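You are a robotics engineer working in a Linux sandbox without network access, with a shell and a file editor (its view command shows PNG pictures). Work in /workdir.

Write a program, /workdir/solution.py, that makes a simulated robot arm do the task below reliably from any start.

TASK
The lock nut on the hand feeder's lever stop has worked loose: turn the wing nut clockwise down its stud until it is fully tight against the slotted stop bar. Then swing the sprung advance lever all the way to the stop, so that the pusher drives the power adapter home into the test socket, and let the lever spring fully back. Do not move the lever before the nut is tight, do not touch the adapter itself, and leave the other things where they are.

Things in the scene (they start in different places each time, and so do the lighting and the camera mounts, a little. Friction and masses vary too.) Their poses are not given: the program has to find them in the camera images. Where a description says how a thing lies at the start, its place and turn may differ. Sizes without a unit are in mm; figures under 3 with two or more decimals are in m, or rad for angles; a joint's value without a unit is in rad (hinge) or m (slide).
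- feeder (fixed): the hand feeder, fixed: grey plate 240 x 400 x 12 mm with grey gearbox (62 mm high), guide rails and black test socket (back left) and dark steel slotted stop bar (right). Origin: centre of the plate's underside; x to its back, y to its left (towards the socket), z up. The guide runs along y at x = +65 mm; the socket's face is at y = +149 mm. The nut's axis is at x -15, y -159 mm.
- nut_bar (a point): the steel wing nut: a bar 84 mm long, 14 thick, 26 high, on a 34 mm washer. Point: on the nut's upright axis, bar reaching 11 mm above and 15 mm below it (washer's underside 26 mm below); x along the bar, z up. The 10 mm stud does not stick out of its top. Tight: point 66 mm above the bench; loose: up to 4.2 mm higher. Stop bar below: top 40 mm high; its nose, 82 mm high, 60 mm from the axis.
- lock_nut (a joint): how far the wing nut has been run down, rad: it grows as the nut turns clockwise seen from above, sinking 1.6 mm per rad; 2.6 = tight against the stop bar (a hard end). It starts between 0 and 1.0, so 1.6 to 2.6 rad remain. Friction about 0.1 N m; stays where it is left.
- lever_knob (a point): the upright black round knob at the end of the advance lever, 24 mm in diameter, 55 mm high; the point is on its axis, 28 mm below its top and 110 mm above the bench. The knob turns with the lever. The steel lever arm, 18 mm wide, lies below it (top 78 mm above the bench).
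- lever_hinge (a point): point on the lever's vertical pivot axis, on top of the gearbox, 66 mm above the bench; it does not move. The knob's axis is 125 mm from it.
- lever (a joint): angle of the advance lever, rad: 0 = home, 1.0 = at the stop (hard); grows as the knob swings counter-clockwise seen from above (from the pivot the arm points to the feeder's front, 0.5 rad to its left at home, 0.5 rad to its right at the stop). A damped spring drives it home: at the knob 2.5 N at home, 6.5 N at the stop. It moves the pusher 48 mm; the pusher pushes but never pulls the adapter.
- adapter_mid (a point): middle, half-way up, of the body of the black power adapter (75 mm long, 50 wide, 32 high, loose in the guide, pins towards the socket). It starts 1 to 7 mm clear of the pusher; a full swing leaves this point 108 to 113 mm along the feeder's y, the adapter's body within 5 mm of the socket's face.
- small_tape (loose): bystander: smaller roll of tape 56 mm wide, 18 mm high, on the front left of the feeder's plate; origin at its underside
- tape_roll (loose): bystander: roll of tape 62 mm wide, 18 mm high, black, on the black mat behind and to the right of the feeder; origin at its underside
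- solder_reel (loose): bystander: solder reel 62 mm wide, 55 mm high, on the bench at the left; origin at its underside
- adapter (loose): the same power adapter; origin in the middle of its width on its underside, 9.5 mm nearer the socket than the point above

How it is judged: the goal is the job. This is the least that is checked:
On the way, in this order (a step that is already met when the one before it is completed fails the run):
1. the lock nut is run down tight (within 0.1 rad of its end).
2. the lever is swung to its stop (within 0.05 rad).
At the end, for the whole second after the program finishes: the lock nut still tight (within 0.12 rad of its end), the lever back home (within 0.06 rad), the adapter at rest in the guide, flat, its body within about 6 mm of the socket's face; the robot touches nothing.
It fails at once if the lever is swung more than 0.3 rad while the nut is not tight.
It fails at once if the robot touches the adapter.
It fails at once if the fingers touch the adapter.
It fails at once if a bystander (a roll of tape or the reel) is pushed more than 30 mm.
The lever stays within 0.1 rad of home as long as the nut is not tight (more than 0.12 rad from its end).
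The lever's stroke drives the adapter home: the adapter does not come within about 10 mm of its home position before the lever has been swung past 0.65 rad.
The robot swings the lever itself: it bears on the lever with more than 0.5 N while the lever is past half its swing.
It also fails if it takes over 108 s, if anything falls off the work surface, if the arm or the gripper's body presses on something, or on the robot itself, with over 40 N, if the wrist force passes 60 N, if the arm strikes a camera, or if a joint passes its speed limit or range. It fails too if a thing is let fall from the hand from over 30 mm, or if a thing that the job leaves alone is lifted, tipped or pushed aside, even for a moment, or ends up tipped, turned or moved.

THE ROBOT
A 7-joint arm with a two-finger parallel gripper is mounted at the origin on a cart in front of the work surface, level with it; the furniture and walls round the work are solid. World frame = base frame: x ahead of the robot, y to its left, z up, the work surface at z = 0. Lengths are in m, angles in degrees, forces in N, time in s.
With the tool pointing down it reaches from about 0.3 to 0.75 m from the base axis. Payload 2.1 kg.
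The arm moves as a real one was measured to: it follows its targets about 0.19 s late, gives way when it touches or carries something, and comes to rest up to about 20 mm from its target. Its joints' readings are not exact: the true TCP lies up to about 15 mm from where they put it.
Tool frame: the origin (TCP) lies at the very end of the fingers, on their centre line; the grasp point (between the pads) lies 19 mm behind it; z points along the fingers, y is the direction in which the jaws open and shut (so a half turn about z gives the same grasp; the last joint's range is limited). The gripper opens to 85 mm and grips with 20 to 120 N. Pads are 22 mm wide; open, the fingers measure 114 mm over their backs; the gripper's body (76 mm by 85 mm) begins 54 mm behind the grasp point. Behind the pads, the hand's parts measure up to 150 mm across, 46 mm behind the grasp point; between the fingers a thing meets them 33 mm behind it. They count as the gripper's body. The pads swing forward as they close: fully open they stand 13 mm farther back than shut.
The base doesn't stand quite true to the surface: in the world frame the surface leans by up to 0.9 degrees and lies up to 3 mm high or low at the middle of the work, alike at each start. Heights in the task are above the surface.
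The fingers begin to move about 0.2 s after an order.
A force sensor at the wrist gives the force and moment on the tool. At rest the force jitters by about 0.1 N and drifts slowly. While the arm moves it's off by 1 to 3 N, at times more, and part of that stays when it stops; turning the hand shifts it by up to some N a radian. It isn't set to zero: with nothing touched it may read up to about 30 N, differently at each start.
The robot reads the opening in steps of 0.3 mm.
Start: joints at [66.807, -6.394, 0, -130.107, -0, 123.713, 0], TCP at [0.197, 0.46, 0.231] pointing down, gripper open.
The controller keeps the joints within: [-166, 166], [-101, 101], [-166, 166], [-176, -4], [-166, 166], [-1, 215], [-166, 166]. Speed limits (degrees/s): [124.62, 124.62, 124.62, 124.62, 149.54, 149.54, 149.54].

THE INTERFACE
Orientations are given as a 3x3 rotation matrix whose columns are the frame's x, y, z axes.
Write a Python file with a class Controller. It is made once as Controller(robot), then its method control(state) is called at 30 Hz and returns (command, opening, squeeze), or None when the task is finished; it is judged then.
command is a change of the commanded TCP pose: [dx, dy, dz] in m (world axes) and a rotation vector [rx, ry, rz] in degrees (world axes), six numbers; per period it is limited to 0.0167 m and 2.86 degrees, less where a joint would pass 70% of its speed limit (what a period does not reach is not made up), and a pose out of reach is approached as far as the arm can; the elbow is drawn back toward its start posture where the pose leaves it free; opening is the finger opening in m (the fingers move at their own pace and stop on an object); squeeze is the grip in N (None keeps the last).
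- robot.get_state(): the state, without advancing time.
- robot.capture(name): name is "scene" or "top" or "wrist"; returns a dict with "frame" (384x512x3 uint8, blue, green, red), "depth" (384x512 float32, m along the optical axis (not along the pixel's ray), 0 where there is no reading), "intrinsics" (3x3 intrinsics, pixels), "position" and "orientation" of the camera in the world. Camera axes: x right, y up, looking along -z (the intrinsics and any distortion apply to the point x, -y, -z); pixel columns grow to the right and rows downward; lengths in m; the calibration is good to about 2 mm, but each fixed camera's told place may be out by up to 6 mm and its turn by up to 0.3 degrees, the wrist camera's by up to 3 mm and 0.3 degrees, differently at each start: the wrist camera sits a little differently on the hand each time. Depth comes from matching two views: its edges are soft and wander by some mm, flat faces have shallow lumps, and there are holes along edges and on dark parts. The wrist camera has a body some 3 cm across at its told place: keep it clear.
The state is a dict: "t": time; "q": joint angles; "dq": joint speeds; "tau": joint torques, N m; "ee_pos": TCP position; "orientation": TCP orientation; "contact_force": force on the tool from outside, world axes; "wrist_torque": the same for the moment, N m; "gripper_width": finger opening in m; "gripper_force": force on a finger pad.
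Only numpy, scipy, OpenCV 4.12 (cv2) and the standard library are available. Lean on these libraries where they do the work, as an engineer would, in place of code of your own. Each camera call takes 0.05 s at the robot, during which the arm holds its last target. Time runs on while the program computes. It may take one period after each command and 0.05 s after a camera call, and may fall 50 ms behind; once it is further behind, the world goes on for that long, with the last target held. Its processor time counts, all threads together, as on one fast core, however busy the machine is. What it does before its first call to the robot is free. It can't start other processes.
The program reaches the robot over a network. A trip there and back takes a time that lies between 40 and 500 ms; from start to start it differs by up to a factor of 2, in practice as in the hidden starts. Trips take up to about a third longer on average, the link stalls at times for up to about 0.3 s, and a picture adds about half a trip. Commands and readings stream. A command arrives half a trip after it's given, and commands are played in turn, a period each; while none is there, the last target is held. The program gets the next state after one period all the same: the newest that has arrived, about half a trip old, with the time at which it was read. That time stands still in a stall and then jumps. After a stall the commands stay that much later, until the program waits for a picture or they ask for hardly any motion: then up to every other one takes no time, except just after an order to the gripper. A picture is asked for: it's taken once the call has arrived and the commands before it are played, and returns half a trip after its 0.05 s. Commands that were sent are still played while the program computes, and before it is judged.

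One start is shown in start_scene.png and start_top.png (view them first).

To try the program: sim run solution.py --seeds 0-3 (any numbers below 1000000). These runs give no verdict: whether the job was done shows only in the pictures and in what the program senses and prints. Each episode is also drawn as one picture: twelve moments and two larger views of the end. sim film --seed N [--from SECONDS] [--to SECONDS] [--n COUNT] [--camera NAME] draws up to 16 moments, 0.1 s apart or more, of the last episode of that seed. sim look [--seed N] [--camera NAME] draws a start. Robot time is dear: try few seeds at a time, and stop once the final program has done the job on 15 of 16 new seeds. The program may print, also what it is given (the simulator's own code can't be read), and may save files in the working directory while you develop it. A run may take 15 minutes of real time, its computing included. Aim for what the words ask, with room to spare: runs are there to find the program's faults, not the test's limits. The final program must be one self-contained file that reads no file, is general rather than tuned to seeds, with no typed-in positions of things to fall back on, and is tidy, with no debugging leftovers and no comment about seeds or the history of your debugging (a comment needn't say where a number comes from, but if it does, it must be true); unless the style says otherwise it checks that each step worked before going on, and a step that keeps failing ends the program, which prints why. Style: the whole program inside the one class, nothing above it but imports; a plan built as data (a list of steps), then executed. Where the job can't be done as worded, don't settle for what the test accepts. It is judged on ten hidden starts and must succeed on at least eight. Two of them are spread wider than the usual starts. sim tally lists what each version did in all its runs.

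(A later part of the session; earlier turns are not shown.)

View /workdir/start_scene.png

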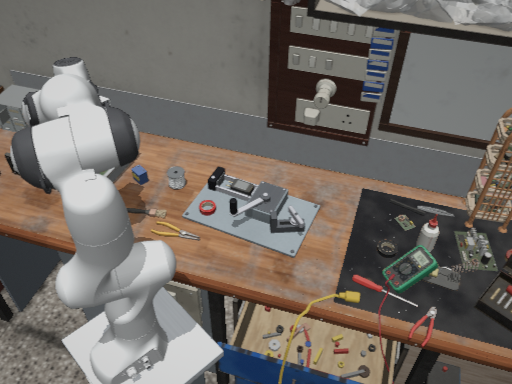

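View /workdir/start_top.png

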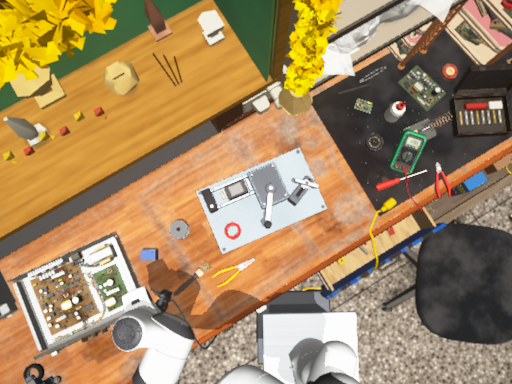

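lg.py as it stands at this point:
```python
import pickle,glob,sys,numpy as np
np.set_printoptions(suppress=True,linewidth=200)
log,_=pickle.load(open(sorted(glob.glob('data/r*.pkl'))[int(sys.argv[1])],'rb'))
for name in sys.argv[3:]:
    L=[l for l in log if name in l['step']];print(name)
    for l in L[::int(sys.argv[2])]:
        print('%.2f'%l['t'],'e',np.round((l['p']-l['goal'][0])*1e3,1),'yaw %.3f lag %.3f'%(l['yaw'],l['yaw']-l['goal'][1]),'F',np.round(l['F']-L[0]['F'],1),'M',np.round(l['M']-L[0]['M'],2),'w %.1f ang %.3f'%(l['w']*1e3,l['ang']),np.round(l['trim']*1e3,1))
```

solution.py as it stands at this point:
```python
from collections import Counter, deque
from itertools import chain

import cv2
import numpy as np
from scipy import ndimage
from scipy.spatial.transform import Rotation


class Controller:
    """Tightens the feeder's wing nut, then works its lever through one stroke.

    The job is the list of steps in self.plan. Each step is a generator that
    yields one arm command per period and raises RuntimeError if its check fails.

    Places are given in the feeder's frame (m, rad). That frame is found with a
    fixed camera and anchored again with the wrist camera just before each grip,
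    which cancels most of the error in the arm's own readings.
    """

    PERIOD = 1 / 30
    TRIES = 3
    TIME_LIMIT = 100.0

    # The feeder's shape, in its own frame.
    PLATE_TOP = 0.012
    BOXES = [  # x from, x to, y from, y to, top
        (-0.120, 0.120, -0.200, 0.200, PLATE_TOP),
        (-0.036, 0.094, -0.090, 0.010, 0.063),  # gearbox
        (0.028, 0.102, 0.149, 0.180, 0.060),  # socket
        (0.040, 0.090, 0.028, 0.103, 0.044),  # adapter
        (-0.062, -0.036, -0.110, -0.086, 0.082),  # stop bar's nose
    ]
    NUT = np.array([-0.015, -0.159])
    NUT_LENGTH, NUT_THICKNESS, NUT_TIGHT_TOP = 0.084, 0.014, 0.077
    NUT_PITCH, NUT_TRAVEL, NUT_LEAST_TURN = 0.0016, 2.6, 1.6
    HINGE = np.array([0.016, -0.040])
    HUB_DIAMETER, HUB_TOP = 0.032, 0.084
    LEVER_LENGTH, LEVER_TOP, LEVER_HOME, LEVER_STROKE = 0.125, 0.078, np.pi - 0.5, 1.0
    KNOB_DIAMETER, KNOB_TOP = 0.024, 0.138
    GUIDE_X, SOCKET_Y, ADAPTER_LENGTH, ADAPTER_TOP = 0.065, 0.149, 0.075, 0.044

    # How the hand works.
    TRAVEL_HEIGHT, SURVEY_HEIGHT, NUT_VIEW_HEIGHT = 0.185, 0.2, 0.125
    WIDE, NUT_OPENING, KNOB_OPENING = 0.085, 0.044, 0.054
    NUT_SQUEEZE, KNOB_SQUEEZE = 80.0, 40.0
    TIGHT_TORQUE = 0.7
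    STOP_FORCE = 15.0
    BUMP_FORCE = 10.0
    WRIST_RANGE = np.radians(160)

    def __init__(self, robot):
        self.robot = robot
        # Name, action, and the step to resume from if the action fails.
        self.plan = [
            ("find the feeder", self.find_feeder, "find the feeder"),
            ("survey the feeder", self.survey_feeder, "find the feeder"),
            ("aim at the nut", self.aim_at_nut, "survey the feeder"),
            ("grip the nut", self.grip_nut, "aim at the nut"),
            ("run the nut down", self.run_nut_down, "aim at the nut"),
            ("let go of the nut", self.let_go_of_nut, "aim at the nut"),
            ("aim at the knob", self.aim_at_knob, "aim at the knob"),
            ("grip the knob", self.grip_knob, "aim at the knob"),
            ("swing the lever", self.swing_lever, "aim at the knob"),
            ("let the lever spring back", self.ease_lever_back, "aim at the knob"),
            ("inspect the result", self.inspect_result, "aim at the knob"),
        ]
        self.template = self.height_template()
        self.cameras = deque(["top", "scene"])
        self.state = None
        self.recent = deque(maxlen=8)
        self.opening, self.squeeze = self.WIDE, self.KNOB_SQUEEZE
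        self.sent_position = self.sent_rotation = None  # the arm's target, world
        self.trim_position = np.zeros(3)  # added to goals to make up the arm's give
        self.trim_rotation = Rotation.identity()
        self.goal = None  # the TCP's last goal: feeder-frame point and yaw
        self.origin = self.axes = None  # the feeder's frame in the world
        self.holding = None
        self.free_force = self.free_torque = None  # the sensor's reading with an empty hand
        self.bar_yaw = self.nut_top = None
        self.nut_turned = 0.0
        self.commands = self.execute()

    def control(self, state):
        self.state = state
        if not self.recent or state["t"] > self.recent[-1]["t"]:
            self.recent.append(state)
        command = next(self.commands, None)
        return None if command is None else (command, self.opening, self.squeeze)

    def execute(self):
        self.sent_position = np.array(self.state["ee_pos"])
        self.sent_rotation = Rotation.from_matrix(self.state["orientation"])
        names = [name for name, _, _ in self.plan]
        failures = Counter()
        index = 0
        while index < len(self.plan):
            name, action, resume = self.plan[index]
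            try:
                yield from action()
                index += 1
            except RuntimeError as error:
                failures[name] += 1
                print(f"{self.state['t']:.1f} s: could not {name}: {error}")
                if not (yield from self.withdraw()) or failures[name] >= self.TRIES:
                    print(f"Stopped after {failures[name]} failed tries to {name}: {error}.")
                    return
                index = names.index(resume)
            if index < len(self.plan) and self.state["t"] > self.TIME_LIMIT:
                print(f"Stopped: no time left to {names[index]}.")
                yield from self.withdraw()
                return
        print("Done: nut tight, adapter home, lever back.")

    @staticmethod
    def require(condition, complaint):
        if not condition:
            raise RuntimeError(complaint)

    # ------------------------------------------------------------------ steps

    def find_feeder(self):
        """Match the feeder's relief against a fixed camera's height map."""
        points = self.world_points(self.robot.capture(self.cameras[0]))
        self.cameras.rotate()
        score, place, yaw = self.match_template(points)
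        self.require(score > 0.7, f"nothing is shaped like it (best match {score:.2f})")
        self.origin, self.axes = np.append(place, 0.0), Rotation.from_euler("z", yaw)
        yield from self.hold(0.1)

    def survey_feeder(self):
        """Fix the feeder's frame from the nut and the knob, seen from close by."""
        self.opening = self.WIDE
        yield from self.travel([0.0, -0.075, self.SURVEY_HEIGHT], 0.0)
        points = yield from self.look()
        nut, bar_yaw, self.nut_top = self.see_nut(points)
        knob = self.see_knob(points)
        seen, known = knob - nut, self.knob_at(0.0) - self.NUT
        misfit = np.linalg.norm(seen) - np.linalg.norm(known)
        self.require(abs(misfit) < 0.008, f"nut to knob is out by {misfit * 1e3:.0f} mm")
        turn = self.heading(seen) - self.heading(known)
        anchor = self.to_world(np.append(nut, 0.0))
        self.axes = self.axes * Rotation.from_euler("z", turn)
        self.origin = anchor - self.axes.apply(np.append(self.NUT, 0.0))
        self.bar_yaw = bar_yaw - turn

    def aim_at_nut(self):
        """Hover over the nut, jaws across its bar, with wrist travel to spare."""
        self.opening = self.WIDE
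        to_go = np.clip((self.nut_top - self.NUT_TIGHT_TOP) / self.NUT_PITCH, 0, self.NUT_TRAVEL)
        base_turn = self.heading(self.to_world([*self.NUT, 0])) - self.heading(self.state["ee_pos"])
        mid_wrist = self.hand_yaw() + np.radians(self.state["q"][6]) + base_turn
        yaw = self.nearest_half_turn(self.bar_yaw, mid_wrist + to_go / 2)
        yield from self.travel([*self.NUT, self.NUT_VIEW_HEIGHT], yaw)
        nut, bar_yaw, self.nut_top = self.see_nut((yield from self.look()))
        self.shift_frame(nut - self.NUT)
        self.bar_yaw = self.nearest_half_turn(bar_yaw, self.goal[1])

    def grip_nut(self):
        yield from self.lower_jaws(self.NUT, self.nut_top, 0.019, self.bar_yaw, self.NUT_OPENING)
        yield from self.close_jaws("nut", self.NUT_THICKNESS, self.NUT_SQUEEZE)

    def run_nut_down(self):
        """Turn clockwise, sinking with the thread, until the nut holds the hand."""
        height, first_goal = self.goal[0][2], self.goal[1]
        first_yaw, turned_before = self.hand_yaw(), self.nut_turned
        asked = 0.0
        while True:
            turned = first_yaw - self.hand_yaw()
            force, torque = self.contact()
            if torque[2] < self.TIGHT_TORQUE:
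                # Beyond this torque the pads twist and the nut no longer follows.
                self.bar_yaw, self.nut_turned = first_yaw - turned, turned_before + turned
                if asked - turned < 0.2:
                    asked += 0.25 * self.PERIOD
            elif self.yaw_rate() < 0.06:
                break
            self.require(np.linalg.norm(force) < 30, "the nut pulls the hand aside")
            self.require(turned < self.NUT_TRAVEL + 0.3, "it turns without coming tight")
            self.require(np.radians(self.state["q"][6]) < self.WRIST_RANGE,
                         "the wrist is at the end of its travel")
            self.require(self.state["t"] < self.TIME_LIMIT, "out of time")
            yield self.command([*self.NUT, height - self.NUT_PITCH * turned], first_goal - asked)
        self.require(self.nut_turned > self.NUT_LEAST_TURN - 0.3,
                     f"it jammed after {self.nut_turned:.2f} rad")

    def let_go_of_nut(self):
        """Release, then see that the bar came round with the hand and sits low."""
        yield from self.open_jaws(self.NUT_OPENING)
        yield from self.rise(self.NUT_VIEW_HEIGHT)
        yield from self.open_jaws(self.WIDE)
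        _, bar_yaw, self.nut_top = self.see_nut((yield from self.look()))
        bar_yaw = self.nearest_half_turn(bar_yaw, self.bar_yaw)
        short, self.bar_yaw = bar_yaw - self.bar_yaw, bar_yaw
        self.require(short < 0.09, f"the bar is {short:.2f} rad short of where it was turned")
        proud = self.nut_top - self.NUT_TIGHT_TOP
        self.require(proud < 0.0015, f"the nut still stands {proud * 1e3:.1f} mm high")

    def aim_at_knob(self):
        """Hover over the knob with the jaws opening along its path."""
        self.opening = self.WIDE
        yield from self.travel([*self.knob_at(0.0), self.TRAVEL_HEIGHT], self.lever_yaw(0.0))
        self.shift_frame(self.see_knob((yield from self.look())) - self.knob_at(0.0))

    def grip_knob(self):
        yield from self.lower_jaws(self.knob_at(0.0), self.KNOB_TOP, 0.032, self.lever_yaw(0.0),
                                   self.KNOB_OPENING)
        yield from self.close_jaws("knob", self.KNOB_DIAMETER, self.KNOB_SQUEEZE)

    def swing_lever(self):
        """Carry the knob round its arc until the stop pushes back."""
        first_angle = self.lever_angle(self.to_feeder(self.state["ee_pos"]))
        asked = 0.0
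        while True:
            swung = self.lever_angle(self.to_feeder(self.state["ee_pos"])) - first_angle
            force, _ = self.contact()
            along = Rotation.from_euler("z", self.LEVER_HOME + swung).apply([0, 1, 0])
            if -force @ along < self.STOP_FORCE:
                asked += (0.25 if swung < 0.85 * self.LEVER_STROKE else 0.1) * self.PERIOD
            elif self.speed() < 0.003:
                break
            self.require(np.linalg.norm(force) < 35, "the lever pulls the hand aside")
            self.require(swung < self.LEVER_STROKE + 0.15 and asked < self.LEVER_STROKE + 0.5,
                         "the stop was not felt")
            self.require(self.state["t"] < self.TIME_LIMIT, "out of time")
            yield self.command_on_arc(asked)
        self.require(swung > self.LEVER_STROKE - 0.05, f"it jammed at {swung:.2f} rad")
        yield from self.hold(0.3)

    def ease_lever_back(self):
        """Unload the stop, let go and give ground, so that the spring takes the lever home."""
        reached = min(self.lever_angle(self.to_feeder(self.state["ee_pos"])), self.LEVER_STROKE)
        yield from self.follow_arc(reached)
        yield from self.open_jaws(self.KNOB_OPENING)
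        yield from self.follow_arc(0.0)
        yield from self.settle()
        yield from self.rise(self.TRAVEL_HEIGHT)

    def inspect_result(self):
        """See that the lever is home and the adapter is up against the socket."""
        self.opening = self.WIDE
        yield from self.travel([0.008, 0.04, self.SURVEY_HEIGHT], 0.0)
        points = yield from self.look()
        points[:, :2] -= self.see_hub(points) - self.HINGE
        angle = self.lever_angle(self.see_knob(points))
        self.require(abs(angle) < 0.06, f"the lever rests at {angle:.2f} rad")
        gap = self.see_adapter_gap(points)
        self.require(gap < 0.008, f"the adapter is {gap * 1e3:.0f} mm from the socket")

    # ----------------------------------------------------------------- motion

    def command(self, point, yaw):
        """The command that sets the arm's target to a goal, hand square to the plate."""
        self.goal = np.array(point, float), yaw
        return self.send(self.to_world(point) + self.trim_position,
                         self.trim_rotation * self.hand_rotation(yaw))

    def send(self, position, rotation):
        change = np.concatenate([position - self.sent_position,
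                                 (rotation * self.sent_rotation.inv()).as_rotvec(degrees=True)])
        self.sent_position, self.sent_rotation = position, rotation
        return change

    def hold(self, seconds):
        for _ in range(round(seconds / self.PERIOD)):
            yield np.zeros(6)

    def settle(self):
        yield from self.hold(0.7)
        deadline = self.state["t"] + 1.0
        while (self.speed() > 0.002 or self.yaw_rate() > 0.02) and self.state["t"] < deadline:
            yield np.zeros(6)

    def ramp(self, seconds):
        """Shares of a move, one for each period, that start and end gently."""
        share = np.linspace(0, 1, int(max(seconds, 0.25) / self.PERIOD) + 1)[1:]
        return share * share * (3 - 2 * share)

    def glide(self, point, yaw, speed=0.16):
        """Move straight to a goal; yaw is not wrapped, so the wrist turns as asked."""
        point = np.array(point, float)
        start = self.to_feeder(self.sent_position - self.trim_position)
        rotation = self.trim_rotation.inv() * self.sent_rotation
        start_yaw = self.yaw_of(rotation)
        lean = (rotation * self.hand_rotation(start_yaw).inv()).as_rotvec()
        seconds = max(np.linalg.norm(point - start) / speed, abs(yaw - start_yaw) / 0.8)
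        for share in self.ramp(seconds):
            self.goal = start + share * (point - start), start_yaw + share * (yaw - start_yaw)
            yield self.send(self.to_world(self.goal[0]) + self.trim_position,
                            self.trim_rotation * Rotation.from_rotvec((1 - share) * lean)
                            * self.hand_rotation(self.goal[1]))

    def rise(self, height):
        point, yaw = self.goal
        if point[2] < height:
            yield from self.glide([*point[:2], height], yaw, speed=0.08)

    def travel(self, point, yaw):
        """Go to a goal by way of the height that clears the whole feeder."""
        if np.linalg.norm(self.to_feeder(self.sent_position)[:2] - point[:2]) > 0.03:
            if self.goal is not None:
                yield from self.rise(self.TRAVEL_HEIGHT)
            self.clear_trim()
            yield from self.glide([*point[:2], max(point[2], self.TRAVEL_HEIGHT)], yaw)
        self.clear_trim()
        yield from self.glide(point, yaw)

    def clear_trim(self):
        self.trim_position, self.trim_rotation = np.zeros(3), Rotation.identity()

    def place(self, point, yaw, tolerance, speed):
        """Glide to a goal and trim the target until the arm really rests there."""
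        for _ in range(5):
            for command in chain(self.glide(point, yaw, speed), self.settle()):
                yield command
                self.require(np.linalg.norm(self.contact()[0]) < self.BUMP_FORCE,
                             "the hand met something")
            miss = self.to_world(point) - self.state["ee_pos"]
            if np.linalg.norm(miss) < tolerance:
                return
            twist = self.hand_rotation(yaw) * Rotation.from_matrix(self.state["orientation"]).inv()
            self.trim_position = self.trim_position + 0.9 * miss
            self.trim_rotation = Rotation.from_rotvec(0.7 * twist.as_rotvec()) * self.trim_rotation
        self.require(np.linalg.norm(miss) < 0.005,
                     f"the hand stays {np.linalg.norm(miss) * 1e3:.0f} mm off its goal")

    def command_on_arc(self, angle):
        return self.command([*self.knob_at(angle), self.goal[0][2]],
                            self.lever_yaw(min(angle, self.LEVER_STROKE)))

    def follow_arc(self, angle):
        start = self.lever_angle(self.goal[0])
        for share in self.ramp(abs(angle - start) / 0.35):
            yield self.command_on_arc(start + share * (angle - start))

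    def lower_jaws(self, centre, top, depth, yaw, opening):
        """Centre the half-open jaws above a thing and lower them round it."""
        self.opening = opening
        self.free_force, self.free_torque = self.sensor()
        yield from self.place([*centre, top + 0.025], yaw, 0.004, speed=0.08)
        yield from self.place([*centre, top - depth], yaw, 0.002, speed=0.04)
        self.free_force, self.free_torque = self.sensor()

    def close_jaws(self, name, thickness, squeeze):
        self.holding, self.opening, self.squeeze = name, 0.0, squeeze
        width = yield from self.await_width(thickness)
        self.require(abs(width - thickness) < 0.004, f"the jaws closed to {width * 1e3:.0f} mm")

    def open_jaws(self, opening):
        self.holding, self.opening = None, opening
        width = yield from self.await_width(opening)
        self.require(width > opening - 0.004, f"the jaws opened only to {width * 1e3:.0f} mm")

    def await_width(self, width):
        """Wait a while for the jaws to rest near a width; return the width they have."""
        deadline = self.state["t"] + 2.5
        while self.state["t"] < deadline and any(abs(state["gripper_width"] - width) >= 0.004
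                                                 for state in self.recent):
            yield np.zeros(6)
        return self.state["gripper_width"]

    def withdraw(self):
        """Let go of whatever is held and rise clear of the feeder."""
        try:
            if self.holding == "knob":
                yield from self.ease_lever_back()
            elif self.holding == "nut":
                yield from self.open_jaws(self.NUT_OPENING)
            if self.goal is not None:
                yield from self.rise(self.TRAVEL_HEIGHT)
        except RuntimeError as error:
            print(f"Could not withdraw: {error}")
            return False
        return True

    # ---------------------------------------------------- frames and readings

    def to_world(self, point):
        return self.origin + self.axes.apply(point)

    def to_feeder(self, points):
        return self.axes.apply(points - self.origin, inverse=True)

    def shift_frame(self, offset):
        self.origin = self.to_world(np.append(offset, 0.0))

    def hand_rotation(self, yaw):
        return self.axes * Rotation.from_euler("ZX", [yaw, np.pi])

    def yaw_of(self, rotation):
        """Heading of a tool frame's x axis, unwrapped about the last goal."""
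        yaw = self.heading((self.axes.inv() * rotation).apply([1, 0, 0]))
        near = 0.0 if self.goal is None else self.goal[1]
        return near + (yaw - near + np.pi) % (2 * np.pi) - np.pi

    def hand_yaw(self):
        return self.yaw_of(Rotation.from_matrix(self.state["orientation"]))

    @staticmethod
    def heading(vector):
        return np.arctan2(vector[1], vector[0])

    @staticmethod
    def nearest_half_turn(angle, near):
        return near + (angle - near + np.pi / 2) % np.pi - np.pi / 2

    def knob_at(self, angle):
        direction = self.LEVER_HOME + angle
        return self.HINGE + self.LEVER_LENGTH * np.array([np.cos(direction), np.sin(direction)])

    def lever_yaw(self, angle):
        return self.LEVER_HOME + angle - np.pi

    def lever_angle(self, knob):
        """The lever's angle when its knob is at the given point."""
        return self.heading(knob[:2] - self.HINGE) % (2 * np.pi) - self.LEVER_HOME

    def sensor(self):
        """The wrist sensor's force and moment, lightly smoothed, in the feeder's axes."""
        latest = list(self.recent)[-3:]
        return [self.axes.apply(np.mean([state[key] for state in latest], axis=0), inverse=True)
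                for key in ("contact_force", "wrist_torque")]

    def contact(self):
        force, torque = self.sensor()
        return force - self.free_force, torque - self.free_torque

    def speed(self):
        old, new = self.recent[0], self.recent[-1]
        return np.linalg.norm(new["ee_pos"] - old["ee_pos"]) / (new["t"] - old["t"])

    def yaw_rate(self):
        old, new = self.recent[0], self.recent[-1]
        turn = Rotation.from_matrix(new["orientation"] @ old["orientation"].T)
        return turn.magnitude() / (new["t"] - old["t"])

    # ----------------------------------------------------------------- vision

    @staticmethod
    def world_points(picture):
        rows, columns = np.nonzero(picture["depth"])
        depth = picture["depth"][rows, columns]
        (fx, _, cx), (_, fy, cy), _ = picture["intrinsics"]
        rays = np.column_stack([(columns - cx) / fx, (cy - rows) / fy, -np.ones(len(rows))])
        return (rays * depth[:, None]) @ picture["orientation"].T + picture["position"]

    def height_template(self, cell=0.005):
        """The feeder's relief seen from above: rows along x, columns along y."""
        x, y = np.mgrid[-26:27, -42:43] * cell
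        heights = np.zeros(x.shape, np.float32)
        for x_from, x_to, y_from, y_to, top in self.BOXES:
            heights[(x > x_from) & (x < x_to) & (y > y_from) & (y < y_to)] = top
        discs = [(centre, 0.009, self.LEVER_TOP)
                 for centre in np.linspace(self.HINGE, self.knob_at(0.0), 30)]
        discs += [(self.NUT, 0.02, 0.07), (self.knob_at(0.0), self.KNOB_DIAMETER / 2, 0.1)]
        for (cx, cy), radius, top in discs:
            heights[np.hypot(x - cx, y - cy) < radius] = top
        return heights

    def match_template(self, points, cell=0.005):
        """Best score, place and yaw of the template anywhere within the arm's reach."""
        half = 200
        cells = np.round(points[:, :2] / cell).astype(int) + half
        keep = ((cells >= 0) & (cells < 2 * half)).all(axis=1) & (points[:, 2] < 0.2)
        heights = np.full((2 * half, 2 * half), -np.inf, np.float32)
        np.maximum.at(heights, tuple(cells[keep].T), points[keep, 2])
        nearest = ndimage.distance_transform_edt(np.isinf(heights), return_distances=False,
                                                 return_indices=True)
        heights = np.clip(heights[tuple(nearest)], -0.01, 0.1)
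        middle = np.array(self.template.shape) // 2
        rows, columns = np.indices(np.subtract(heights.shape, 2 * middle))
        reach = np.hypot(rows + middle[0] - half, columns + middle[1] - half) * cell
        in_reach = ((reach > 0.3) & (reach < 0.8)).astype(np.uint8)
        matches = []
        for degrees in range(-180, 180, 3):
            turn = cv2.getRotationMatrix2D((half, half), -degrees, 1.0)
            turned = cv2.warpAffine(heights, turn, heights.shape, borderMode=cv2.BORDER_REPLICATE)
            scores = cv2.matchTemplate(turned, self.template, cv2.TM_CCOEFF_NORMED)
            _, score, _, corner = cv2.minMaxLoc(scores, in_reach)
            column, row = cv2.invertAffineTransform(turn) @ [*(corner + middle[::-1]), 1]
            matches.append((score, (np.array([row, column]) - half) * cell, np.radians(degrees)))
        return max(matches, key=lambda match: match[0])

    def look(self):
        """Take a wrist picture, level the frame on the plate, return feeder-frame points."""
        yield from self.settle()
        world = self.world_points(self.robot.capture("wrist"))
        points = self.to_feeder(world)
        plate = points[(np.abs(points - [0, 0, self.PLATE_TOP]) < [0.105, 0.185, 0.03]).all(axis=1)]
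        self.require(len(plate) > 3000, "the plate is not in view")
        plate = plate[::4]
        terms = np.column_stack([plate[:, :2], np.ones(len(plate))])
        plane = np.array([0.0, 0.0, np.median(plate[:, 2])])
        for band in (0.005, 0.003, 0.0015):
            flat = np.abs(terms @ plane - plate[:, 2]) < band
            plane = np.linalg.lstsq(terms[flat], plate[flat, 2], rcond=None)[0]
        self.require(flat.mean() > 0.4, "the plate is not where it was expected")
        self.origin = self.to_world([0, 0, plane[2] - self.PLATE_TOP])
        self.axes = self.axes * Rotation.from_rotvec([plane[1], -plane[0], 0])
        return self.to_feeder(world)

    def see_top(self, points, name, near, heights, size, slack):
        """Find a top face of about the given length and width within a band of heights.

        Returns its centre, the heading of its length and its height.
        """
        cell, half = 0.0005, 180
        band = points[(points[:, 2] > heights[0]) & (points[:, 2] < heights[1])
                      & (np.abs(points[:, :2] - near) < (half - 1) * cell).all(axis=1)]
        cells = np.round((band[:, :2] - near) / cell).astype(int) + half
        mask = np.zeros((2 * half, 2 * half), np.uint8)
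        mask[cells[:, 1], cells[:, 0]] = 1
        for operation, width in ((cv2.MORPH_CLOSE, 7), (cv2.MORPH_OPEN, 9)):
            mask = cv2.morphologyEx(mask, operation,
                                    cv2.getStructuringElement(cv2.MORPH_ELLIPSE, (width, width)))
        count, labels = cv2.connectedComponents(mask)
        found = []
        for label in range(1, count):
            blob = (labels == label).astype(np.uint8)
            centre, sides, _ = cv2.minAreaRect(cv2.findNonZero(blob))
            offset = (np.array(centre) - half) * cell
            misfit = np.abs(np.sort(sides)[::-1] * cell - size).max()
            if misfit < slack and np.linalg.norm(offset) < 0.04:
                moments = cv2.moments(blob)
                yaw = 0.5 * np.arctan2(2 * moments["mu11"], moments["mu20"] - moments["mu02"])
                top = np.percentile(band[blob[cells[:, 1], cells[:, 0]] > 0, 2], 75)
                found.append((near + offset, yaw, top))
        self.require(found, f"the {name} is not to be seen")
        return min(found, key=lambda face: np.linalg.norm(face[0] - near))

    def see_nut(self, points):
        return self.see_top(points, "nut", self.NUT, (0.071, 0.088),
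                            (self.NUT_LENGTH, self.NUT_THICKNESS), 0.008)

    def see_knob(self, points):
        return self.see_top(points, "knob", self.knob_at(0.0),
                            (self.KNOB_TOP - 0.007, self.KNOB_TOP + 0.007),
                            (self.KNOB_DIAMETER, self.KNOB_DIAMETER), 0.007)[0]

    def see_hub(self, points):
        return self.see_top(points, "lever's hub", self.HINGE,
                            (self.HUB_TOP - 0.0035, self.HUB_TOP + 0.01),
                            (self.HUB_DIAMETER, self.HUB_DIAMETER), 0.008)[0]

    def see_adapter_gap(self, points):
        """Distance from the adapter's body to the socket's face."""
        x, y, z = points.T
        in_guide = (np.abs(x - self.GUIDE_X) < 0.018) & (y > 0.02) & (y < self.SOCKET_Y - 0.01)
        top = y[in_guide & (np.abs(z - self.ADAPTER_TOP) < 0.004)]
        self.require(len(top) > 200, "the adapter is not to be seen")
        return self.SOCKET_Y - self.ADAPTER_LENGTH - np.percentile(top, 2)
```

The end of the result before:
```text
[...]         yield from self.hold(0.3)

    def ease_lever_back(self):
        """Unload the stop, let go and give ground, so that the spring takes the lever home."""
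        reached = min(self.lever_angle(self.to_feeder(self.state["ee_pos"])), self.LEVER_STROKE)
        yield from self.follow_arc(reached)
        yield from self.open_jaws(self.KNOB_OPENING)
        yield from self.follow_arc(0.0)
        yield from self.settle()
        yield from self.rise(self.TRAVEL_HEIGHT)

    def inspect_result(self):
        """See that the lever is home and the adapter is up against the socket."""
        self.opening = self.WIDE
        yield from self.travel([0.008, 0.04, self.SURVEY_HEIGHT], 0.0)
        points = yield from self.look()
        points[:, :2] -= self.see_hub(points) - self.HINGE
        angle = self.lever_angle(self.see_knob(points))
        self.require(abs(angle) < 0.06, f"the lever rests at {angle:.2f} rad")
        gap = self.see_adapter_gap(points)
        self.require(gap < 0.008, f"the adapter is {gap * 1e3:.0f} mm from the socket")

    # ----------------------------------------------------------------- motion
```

```bash
cd /workdir; python3 lg.py -1 12 "nut" | cut -c1-130; python3 lg.py -1 12 "swing" | cut -c1-130
```

```text
nut
5.39 e [-0.9 -0.2 -2.8] yaw 0.014 lag -0.007 F [0. 0. 0.] M [0. 0. 0.] w 85.0 ang 1.397 [0. 0. 0.]
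6.18 e [ 1.2 24.7 -1.6] yaw 0.027 lag -0.278 F [-0.3 -0.7  0.2] M [0.03 0.01 0.01] w 85.0 ang 1.398 [0. 0. 0.]
6.59 e [ 0.8 37.4  0.1] yaw 0.345 lag -0.434 F [-0.7  1.   0.2] M [-0.01 -0.03  0.15] w 85.0 ang 1.627 [0. 0. 0.]
6.98 e [-2.6 18.9 -0.7] yaw 0.791 lag -0.239 F [-1.2 -0.1 -0.4] M [ 0.   -0.04  0.28] w 85.0 ang 1.747 [0. 0. 0.]
7.39 e [-4.9  2.4 54.2] yaw 1.001 lag -0.029 F [-1.  -1.7  1.2] M [ 0.03 -0.03  0.3 ] w 85.0 ang 1.772 [0. 0. 0.]
7.79 e [-3.4  2.7 -4.6] yaw 1.013 lag -0.017 F [-1.3  0.1 -0.3] M [ 0.06 -0.09  0.3 ] w 85.0 ang 1.784 [0. 0. 0.]
8.44 e [-2.9  5.8  5.3] yaw 1.012 lag -0.030 F [-1.2  0.   0.2] M [ 0.05 -0.1   0.31] w 85.0 ang 1.777 [0. 0. 0.]
8.83 e [-1.7  4.3  7.8] yaw 1.025 lag -0.024 F [-0.7  0.1  0.8] M [ 0.04 -0.09  0.31] w 63.4 ang 1.793 [0. 0. 0.]
9.23 e [-2.3  2.8 -1.2] yaw 1.030 lag -0.019 F [-1.3  0.1  0.6] M [ 0.06 -0.11  0.31] w 44.1 ang 1.792 [0. 0. 0.]
9.63 e [-2.2  2.8  5.2] yaw 1.032 lag -0.016 F [-1.2 -0.1  0.6] M [ 0.07 -0.08  0.31] w 44.1 ang 1.792 [0. 0. 0.]
10.04 e [-1.5  2.6 22.7] yaw 1.033 lag -0.016 F [-1.6 -0.1  1.4] M [ 0.06 -0.1   0.31] w 44.1 ang 1.799 [0. 0. 0.]
10.43 e [-1.8  2.4 13.7] yaw 1.033 lag -0.015 F [-1.9  1.1  0.2] M [ 0.07 -0.09  0.29] w 44.1 ang 1.797 [0. 0. 0.]
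10.84 e [-1.9  2.3 -0.6] yaw 1.034 lag -0.014 F [-1.3  0.2  0.3] M [ 0.07 -0.09  0.3 ] w 44.1 ang 1.796 [0. 0. 0.]
11.23 e [-0.5  0.6 -0.2] yaw 1.035 lag -0.006 F [-1.2 -0.   0.4] M [ 0.06 -0.1   0.31] w 44.1 ang 1.797 [ 1.9 -1.8  0.6]
11.64 e [ 0.5  0.6 -0.1] yaw 1.040 lag -0.008 F [-1.2  0.1  1. ] M [ 0.07 -0.08  0.3 ] w 44.1 ang 1.818 [ 1.9 -1.8  0.6]
12.03 e [ 1.4 -0.3 -0.3] yaw 1.044 lag -0.005 F [-1.6 -0.1  0.4] M [ 0.08 -0.06  0.29] w 44.1 ang 1.827 [ 1.9 -1.8  0.6]
12.43 e [ 1.4 -0.3 -0.3] yaw 1.045 lag -0.004 F [-1.7 -0.   0.2] M [ 0.08 -0.05  0.29] w 44.1 ang 1.827 [ 1.9 -1.8  0.6]
12.84 e [0.6 0.1 0. ] yaw 1.046 lag -0.002 F [-4.4  1.1  4.1] M [0.25 0.64 0.26] w 12.3 ang 1.821 [ 1.9 -1.8  0.6]
13.24 e [ 0.6  0.1 -0. ] yaw 1.046 lag 0.089 F [-4.2  1.5  4.4] M [0.41 0.59 0.28] w 12.3 ang 1.821 [ 1.9 -1.8  0.6]
13.63 e [0.4 0.1 0. ] yaw 0.978 lag 0.121 F [-5.4  2.6  5.2] M [0.78 0.96 0.41] w 12.3 ang 1.819 [ 1.9 -1.8  0.6]
14.04 e [0.1 0.3 0. ] yaw 0.879 lag 0.122 F [-5.2  2.6  5.1] M [0.75 1.01 0.4 ] w 12.3 ang 1.816 [ 1.9 -1.8  0.6]
14.44 e [-0.2  0.7  0. ] yaw 0.780 lag 0.124 F [-5.1  2.3  5.4] M [0.69 1.07 0.39] w 12.3 ang 1.813 [ 1.9 -1.8  0.6]
14.83 e [-0.5  1.   0.1] yaw 0.684 lag 0.127 F [-5.5  2.3  6.3] M [0.81 1.09 0.37] w 12.3 ang 1.810 [ 1.9 -1.8  0.6]
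15.23 e [-0.7  1.3  0.1] yaw 0.585 lag 0.128 F [-6.   2.8  5.7] M [0.87 1.12 0.35] w 12.3 ang 1.807 [ 1.9 -1.8  0.6]
15.64 e [-0.9  1.6  0.1] yaw 0.504 lag 0.147 F [-5.4  2.6  5.5] M [0.9  1.11 0.32] w 12.3 ang 1.805 [ 1.9 -1.8  0.6]
16.03 e [-1.1  2.   0.1] yaw 0.412 lag 0.155 F [-5.3  3.2  5.5] M [0.93 1.14 0.29] w 12.3 ang 1.803 [ 1.9 -1.8  0.6]
16.43 e [-1.2  2.4  0.1] yaw 0.312 lag 0.156 F [-4.5  2.7  4.9] M [0.94 1.11 0.26] w 12.3 ang 1.801 [ 1.9 -1.8  0.6]
16.83 e [-1.4  2.8  0.1] yaw 0.212 lag 0.156 F [-5.   2.7  4.9] M [0.96 1.03 0.21] w 12.3 ang 1.799 [ 1.9 -1.8  0.6]
17.23 e [-1.5  3.2  0.2] yaw 0.112 lag 0.156 F [-2.9  2.8  3.1] M [0.93 0.68 0.14] w 12.3 ang 1.797 [ 1.9 -1.8  0.6]
17.64 e [-1.6  3.7  0.2] yaw 0.010 lag 0.154 F [-3.2  2.9  2. ] M [0.91 0.49 0.1 ] w 12.3 ang 1.796 [ 1.9 -1.8  0.6]
18.03 e [-1.6  4.1  0.2] yaw -0.088 lag 0.156 F [-2.3  3.2  2.6] M [0.94 0.48 0.05] w 12.3 ang 1.795 [ 1.9 -1.8  0.6]
18.44 e [-1.5  4.5  0.2] yaw -0.189 lag 0.154 F [-1.9  2.7  1.5] M [ 1.    0.43 -0.01] w 12.3 ang 1.794 [ 1.9 -1.8  0.6]
18.84 e [-1.4  5.   0.2] yaw -0.289 lag 0.154 F [-1.9  3.1  1.2] M [ 1.04  0.37 -0.06] w 12.3 ang 1.794 [ 1.9 -1.8  0.6]
19.23 e [-1.3  5.4  0.2] yaw -0.387 lag 0.106 F [-1.3  3.1  0.7] M [ 1.07  0.31 -0.14] w 12.3 ang 1.794 [ 1.9 -1.8  0.6]
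19.64 e [-0.3  2.6 -0.5] yaw -0.457 lag 0.036 F [ 0.5  0.1 -0.3] M [ 0.   -0.01 -0.27] w 29.2 ang 1.808 [ 1.9 -1.8  0.6]
20.04 e [-0.1 -1.3 -1.6] yaw -0.466 lag 0.028 F [ 0.1 -0.8  0.1] M [ 0.01  0.02 -0.26] w 44.1 ang 1.818 [ 1.9 -1.8  0.6]
20.43 e [ -0.2  -1.6 -31.4] yaw -0.468 lag 0.026 F [-0.1 -0.8  0.1] M [ 0.    0.02 -0.26] w 44.1 ang 1.818 [ 1.9 -1.8  0.6]
20.83 e [  5.5  -2.6 -65.2] yaw -0.470 lag 0.023 F [ 0.1 -0.7 -0.1] M [ 0.    0.05 -0.27] w 44.1 ang 1.864 [ 1.9 -1.8  0.6]
21.23 e [  7.5  -2.3 -55.1] yaw -0.470 lag 0.023 F [ 1.2 -0.7  0.8] M [ 0.    0.07 -0.29] w 44.1 ang 1.879 [ 1.9 -1.8  0.6]
21.63 e [ 6.  -0.6  6.3] yaw -0.469 lag -0.045 F [-0.2 -0.8  0.5] M [-0.01  0.08 -0.29] w 44.1 ang 1.874 [0. 0. 0.]
22.04 e [ 4.3 -0.4 47.5] yaw -0.453 lag -0.108 F [ 0.2 -1.1  2.6] M [-0.03  0.02 -0.29] w 56.1 ang 1.851 [0. 0. 0.]
22.44 e [-2.4  2.  -5.4] yaw -0.367 lag -0.021 F [-0.1 -0.9 -0.5] M [-0.01 -0.   -0.19] w 85.0 ang 1.793 [0. 0. 0.]
23.20 e [-2.3  0.8  1.2] yaw -0.364 lag 0.013 F [-0.2 -0.6 -0. ] M [-0.01 -0.01 -0.19] w 85.0 ang 1.799 [0. 0. 0.]
23.60 e [-1.4 -2.8 12.3] yaw -0.398 lag 0.049 F [-2.1 -1.2  0.6] M [-0.05  0.   -0.2 ] w 66.9 ang 1.811 [0. 0. 0.]
24.00 e [-1.8 -1.2 -1. ] yaw -0.432 lag 0.016 F [ 0.  -0.9 -0. ] M [-0.02 -0.02 -0.22] w 44.1 ang 1.805 [0. 0. 0.]
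24.40 e [-1.6 -0.9  7.1] yaw -0.433 lag 0.015 F [-0.2 -0.6 -0. ] M [-0.02  0.01 -0.21] w 44.1 ang 1.805 [0. 0. 0.]
24.80 e [-0.9 -0.7 23.5] yaw -0.433 lag 0.015 F [ 0.1 -0.7 -0. ] M [-0.02 -0.02 -0.23] w 44.1 ang 1.811 [0. 0. 0.]
25.20 e [-1.1 -0.4 11.9] yaw -0.433 lag 0.015 F [ 0.7 -1.2 -0.1] M [-0.02 -0.01 -0.23] w 44.1 ang 1.808 [0. 0. 0.]
25.59 e [-1.2 -0.1 -0.2] yaw -0.433 lag 0.015 F [-0.3 -0.8  0.1] M [-0.    0.   -0.22] w 44.1 ang 1.807 [0. 0. 0.]
25.99 e [-1.   0.1 -0.2] yaw -0.433 lag 0.015 F [-0.1 -0.8  0.4] M [-0.01 -0.   -0.23] w 44.1 ang 1.808 [0. 0. 0.]
26.40 e [-1.   0.1 -0.2] yaw -0.433 lag 0.015 F [-0.1 -0.9  0.3] M [-0.02 -0.01 -0.22] w 25.7 ang 1.808 [0. 0. 0.]
26.79 e [-0.9  0.2  0.1] yaw -0.435 lag 0.046 F [-1.3 -0.2  3. ] M [ 0.1   0.36 -0.26] w 12.3 ang 1.808 [0. 0. 0.]
27.19 e [-0.9  0.3  0.1] yaw -0.473 lag 0.107 F [0.2 0.2 0.1] M [ 0.22 -0.06 -0.19] w 12.3 ang 1.808 [0. 0. 0.]
27.60 e [-0.8  0.5  0.1] yaw -0.571 lag 0.110 F [ 0.4 -0.2 -0.6] M [ 0.31 -0.19 -0.24] w 12.3 ang 1.809 [0. 0. 0.]
27.99 e [-0.6  0.8  0.1] yaw -0.667 lag 0.114 F [ 1.  -0.7 -0.2] M [ 0.19 -0.19 -0.3 ] w 12.3 ang 1.809 [0. 0. 0.]
28.39 e [-0.4  1.1  0.1] yaw -0.765 lag 0.116 F [ 1.2 -0.2 -0.7] M [ 0.35 -0.25 -0.35] w 12.3 ang 1.810 [0. 0. 0.]
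28.80 e [-0.2  1.3  0.2] yaw -0.865 lag 0.115 F [ 0.  -0.1 -1. ] M [ 0.45 -0.32 -0.4 ] w 12.3 ang 1.812 [0. 0. 0.]
29.19 e [-0.   1.5  0.2] yaw -0.963 lag 0.118 F [ 0.7 -0.5 -0.9] M [ 0.51 -0.4  -0.47] w 12.3 ang 1.813 [0. 0. 0.]
29.60 e [0.2 1.7 0.2] yaw -1.065 lag 0.116 F [ 1.6 -0.6 -0.5] M [ 0.55 -0.45 -0.53] w 12.3 ang 1.814 [0. 0. 0.]
29.99 e [0.5 1.8 0.2] yaw -1.163 lag 0.118 F [ 2.  -0.5 -0.5] M [ 0.58 -0.54 -0.59] w 12.3 ang 1.816 [0. 0. 0.]
30.40 e [0.7 2.  0.1] yaw -1.265 lag 0.116 F [ 1.5 -0.  -1.2] M [ 0.59 -0.63 -0.64] w 12.3 ang 1.818 [0. 0. 0.]
30.79 e [1.  2.1 0.1] yaw -1.363 lag 0.118 F [ 2.2 -0.7 -1.1] M [ 0.61 -0.67 -0.67] w 12.3 ang 1.820 [0. 0. 0.]
31.19 e [1.2 2.1 0.1] yaw -1.462 lag 0.118 F [ 2.1 -1.2 -1.2] M [ 0.63 -0.76 -0.7 ] w 12.3 ang 1.821 [0. 0. 0.]
31.59 e [1.4 2.2 0.2] yaw -1.541 lag 0.140 F [ 1.7 -1.7 -1.3] M [ 0.51 -0.79  0.08] w 12.3 ang 1.823 [0. 0. 0.]
32.00 e [1.4 2.1 0.3] yaw -1.603 lag 0.120 F [ 2.7 -2.  -1.1] M [ 0.36 -0.78  1.01] w 12.3 ang 1.823 [0. 0. 0.]
32.39 e [1.5 2.1 0.3] yaw -1.617 lag 0.105 F [ 2.2 -2.5 -1.1] M [ 0.28 -0.75  1.2 ] w 12.3 ang 1.823 [0. 0. 0.]
32.80 e [ 0.9  1.1 -0.4] yaw -1.690 lag 0.033 F [ 0.2 -2.1 -0.8] M [ 0.03  0.11 -0.86] w 43.5 ang 1.821 [0. 0. 0.]
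33.19 e [  0.5  -0.2 -13.2] yaw -1.704 lag 0.018 F [-0.  -2.2 -0.1] M [ 0.03  0.08 -0.85] w 44.1 ang 1.821 [0. 0. 0.]
33.60 e [  3.   -1.2 -51.2] yaw -1.707 lag 0.016 F [ 0.4 -2.  -0.4] M [ 0.05  0.09 -0.85] w 44.1 ang 1.842 [0. 0. 0.]
34.00 e [  5.1  -0.6 -14.3] yaw -1.708 lag 0.015 F [-0.8 -2.4  1.9] M [ 0.04  0.12 -0.87] w 44.1 ang 1.858 [0. 0. 0.]
34.40 e [ 4.5 -0.6 -5. ] yaw -1.708 lag 0.015 F [-0.4 -1.9 -0. ] M [ 0.04  0.13 -0.88] w 75.9 ang 1.853 [0. 0. 0.]
34.79 e [ 4.5 -0.5 -5. ] yaw -1.708 lag 0.015 F [-0.5 -2.  -0. ] M [ 0.04  0.14 -0.88] w 85.0 ang 1.852 [0. 0. 0.]
35.19 e [ 4.5 -0.5 -5.1] yaw -1.708 lag 0.015 F [-0.3 -2.1  0.1] M [ 0.03  0.14 -0.88] w 85.0 ang 1.852 [0. 0. 0.]
swing
43.09 e [-1.4  0.4  1.5] yaw -0.511 lag -0.019 F [0. 0. 0.] M [0. 0. 0.] w 23.1 ang 0.011 [0. 0. 0.]
43.49 e [ 3.9 11.4  1.5] yaw -0.499 lag -0.108 F [-2.7  2.   3.8] M [ 0.45  0.74 -0.36] w 23.1 ang 0.013 [0. 0. 0.]
43.90 e [ 3.5 13.3  1.5] yaw -0.414 lag -0.123 F [-2.5  1.9  3.8] M [ 0.39  0.61 -0.4 ] w 23.1 ang 0.099 [0. 0. 0.]
44.29 e [ 2.2 13.7  1.5] yaw -0.319 lag -0.127 F [-2.2  0.4  3.1] M [ 0.17  0.49 -0.39] w 23.1 ang 0.198 [0. 0. 0.]
44.69 e [ 0.7 13.3  1.4] yaw -0.219 lag -0.127 F [-1.5  0.7  2.6] M [-0.01  0.43 -0.34] w 23.1 ang 0.303 [0. 0. 0.]
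45.10 e [-0.8 12.5  1.4] yaw -0.117 lag -0.126 F [-2.3  1.7  2.7] M [-0.2   0.45 -0.28] w 23.1 ang 0.409 [0. 0. 0.]
45.50 e [-1.8  7.7  1.3] yaw -0.018 lag -0.092 F [-1.4  0.9  1.6] M [-0.46  0.34 -0.23] w 23.1 ang 0.512 [0. 0. 0.]
45.90 e [-1.2 -8.2  1.2] yaw 0.026 lag 0.025 F [-3.2  1.8  4.5] M [-0.19  0.77  0.06] w 23.1 ang 0.567 [0. 0. 0.]
46.29 e [0.2 0.3 0.3] yaw 0.019 lag 0.017 F [ 2.5  4.  -3.7] M [ 0.9  -0.72  0.33] w 54.0 ang 0.499 [0. 0. 0.]
46.69 e [ 0.6 -4.   0.3] yaw 0.021 lag 0.067 F [ 2.6  4.2 -3.9] M [ 0.89 -0.72  0.33] w 54.0 ang 0.486 [0. 0. 0.]
47.10 e [ -2.4 -19.3   0.3] yaw -0.044 lag 0.187 F [ 1.5  3.2 -2.2] M [ 0.75 -0.55  0.32] w 54.0 ang 0.425 [0. 0. 0.]
47.50 e [ -8.7 -20.4   0.9] yaw -0.237 lag 0.191 F [ 2.9  2.9 -0.7] M [ 0.41 -0.71  0.19] w 54.0 ang 0.248 [0. 0. 0.]
47.90 e [-8.8 -8.3  1.1] yaw -0.424 lag 0.076 F [ 1.2  1.  -2.1] M [ 0.05 -0.25  0.13] w 54.0 ang 0.089 [0. 0. 0.]
48.29 e [-5.1 -3.2 -0. ] yaw -0.482 lag 0.018 F [ 1.2  0.6 -1.8] M [ 0.03 -0.25  0.09] w 54.0 ang 0.041 [0. 0. 0.]
48.70 e [-5.  -3.1 -6.3] yaw -0.484 lag 0.016 F [ 1.4  0.3 -1.7] M [ 0.05 -0.25  0.1 ] w 54.0 ang 0.040 [0. 0. 0.]
49.10 e [  0.2  -2.  -45.4] yaw -0.483 lag 0.017 F [ 1.1  1.4 -2.2] M [ 0.02 -0.25  0.1 ] w 54.0 ang 0.013 [0. 0. 0.]
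49.50 e [  5.5  -1.9 -33.7] yaw -0.482 lag 0.018 F [ 1.8  0.6 -1.4] M [ 0.03 -0.26  0.08] w 54.0 ang -0.008 [0. 0. 0.]
56.09 e [ 5.9 10.4  0.5] yaw -0.493 lag -0.093 F [-0.7  0.8  2. ] M [0.24 0.25 0.1 ] w 23.1 ang 0.005 [ 0.7  1.4 -1.2]
56.49 e [ 7.1 15.8  0.5] yaw -0.428 lag -0.128 F [-1.2  2.5  2.6] M [ 0.58  0.2  -0.25] w 23.1 ang 0.061 [ 0.7  1.4 -1.2]
56.89 e [ 5.6 16.3  0.5] yaw -0.330 lag -0.130 F [-0.6  1.6  3.8] M [ 0.48  0.2  -0.25] w 23.1 ang 0.162 [ 0.7  1.4 -1.2]
57.30 e [ 3.9 15.9  0.4] yaw -0.227 lag -0.127 F [-1.4  1.8  2.2] M [ 0.43  0.25 -0.18] w 23.1 ang 0.268 [ 0.7  1.4 -1.2]
57.70 e [ 2.2 15.7  0.4] yaw -0.127 lag -0.127 F [-1.9  1.9  2.4] M [ 0.36  0.27 -0.14] w 23.1 ang 0.373 [ 0.7  1.4 -1.2]
58.10 e [ 0.6 15.3  0.3] yaw -0.027 lag -0.127 F [-1.4  2.   3.1] M [ 0.28  0.25 -0.1 ] w 23.1 ang 0.477 [ 0.7  1.4 -1.2]
58.49 e [-1.  15.3  0.3] yaw 0.070 lag -0.130 F [ 1.2  3.  -3.1] M [ 0.29 -0.41 -0.1 ] w 23.1 ang 0.577 [ 0.7  1.4 -1.2]
58.89 e [-2.7 15.4  0.2] yaw 0.167 lag -0.133 F [ 3.8  2.6 -2.6] M [ 0.26 -0.82 -0.17] w 23.1 ang 0.675 [ 0.7  1.4 -1.2]
59.30 e [-4.4 15.3  0. ] yaw 0.264 lag -0.136 F [ 3.7  2.  -3.1] M [ 0.23 -0.8  -0.24] w 23.1 ang 0.772 [ 0.7  1.4 -1.2]
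59.70 e [-6.4 15.7 -0.1] yaw 0.349 lag -0.146 F [ 2.3  2.4 -0.9] M [ 0.22 -0.42 -0.23] w 23.1 ang 0.859 [ 0.7  1.4 -1.2]
60.09 e [-4.6  9.7 -0.2] yaw 0.438 lag -0.062 F [ 1.5  2.8 -1.2] M [ 0.4  -0.15 -0.15] w 23.1 ang 0.949 [ 0.7  1.4 -1.2]
60.50 e [-5.8 10.9 -0.2] yaw 0.458 lag -0.042 F [-0.4  4.1  0.3] M [0.74 0.24 0.07] w 23.1 ang 0.976 [ 0.7  1.4 -1.2]
60.89 e [-7.6 13.  -0.2] yaw 0.468 lag -0.032 F [-1.6  5.1  1.3] M [1.08 0.64 0.3 ] w 23.1 ang 0.994 [ 0.7  1.4 -1.2]
61.30 e [-9.7 15.2 -0.2] yaw 0.478 lag -0.022 F [-2.6  6.3  1.8] M [1.28 0.83 0.5 ] w 23.1 ang 1.010 [ 0.7  1.4 -1.2]
61.69 e [-12.   17.4  -0.3] yaw 0.487 lag -0.013 F [-4.1  7.4  2.1] M [1.42 1.04 0.69] w 23.1 ang 1.026 [ 0.7  1.4 -1.2]
62.10 e [-14.4  19.4  -0.3] yaw 0.496 lag -0.004 F [-5.5  8.1  2.1] M [1.55 1.25 0.88] w 23.1 ang 1.041 [ 0.7  1.4 -1.2]
62.50 e [-17.3  22.1  -0.3] yaw 0.502 lag 0.002 F [-7.2 10.1  3.1] M [1.78 1.56 0.93] w 23.1 ang 1.050 [ 0.7  1.4 -1.2]
62.90 e [-20.9  25.5  -0.3] yaw 0.503 lag 0.003 F [-9.6 11.4  3.7] M [1.99 1.87 0.9 ] w 23.1 ang 1.050 [ 0.7  1.4 -1.2]
```

```bash
cd /workdir; python3 - <<'E'
s=open('solution.py').read()
def rep(a,b):
    global s
    assert s.count(a)==1,a
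    s=s.replace(a,b)
def between(a,b,new):
    global s
    i=s.index(a);j=s.index(b,i);s=s[:i]+new+s[j:]
between("    TIGHT_TORQUE = 0.7","    BUMP_FORCE","""    # A hard end counts when the sensor feels it and the arm also stands still
    # behind its target by at least the lead (rad).
    TIGHT_TORQUE, TIGHT_LEAD = 0.7, 0.08
    STOP_FORCE, STOP_LEAD = 15.0, 0.2
    TORQUE_DRIFT = 1.5  # N m per rad: a slower rise is the sensor's zero shifting
""")
between("        asked = 0.0\n        while True:\n            turned","            self.require(np.linalg.norm(force) < 30","""        asked = turned = drift = 0.0
        while True:
            previous, turned = turned, max(turned, first_yaw - self.hand_yaw())
            force, torque = self.contact()
            drift = min(torque[2], drift + self.TORQUE_DRIFT * (turned - previous))
            resisting = torque[2] - drift > self.TIGHT_TORQUE
            if not resisting:  # under more torque the pads twist and the bar stays behind
                self.bar_yaw, self.nut_turned = first_yaw - turned, turned_before + turned
            if asked - turned < (self.TIGHT_LEAD if resisting else 0.2):
                asked += 0.25 * self.PERIOD
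            elif resisting and self.yaw_rate() < 0.06:
                break
""")
rep("if -force @ along < self.STOP_FORCE:","if -force @ along < self.STOP_FORCE or asked - swung < self.STOP_LEAD:")
rep("asked < self.LEVER_STROKE + 0.5,","asked < self.LEVER_STROKE + 0.55,")
rep("proud < 0.0015","proud < 0.0012")
open('solution.py','w').write(s)
E
cat solution.py wrap.txt > fault.py; cat >> fault.py <<'E'
_B2=Controller
class Controller(_B2):
    def control(s,st):
        st=dict(st);q=np.radians(st['q'][6])
        st['wrist_torque']=st['wrist_torque']+[0,0,.8*q]
        st['contact_force']=st['contact_force']+[0,-10*q,0] if 'lever' in s.step or 'knob' in s.step else st['contact_force']
        return super().control(st)
E
sim run fault.py --seeds 4
```

```text
seed 4: ran (48.47 s, 0.41 s of it while the program computed)
  peaks (forces smoothed over 0.04 s; joint_speed as a share of its limit): {'wrist_N': 14.25, 'joint_speed': 0.57}
  printed:
       match [0.87  0.552 0.103 0.105]
      0.7 find the feeder             
          see nut [ 8.9 -9.2] yaw 0.460 top 80.1
          see knob [17.1 -6.4] yaw 1.528 top 136.8
      5.4 survey the feeder          miss [-14.2   6.2  -9.8] trim [0. 0. 0.] q7 -3 w 85.0 
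          see nut [-0.5 -0.7] yaw 0.495 top 80.3
      7.6 aim at the nut             miss [-3.1 -0.3 -5.4] trim [0. 0. 0.] q7 -39 w 85.0 turned 0.00 bar 0.495 M 0.00
     11.6 grip the nut               miss [-0.9  0.7 -0. ] trim [0. 0. 0.] q7 -39 w 12.3 turned 0.00 bar 0.495 M 0.02
     20.8 run the nut down           miss [0.9 3.3 0.2] trim [0. 0. 0.] q7 82 w 12.3 turned 2.04 bar -1.544 M 3.55
          see nut [1.8 1.7] yaw -1.487 top 77.0
     24.0 let go of the nut          miss [ 3.7 -0.2 -5. ] trim [0. 0. 0.] q7 86 w 85.0 turned 2.04 bar -1.487 M 1.99
          see knob [1. 3.] yaw 0.875 top 136.9
     27.5 aim at the knob            miss [ 2.8 -1.4 -5.8] trim [0. 0. 0.] q7 40 w 85.0 ang -0.001
     32.5 grip the knob              miss [-0.2 -1.   0.6] trim [ 1.4 -1.  -1.2] q7 40 w 23.1 ang 0.008
     39.1 swing the lever            miss [-13.   20.3  -0.4] trim [ 1.4 -1.  -1.2] q7 -33 w 23.1 ang 1.019
     45.2 let the lever spring back  miss [  6.6  -0.7 -34.9] trim [ 1.4 -1.  -1.2] q7 38 w 54.0 ang -0.021
          see lever's hub [-1.1  1.2] yaw -0.048 top 83.8
          see knob [ 0.4 -0.3] yaw 1.135 top 137.0
          gap 0.4
     46.8 inspect the result         miss [ 1.5  2.7 -3.2] trim [0. 0. 0.] q7 12 w 85.0 
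    Done: nut tight, adapter home, lever back.
seed 4 drawn, picture: /workdir/pics/film_13_4.png
1 run
```

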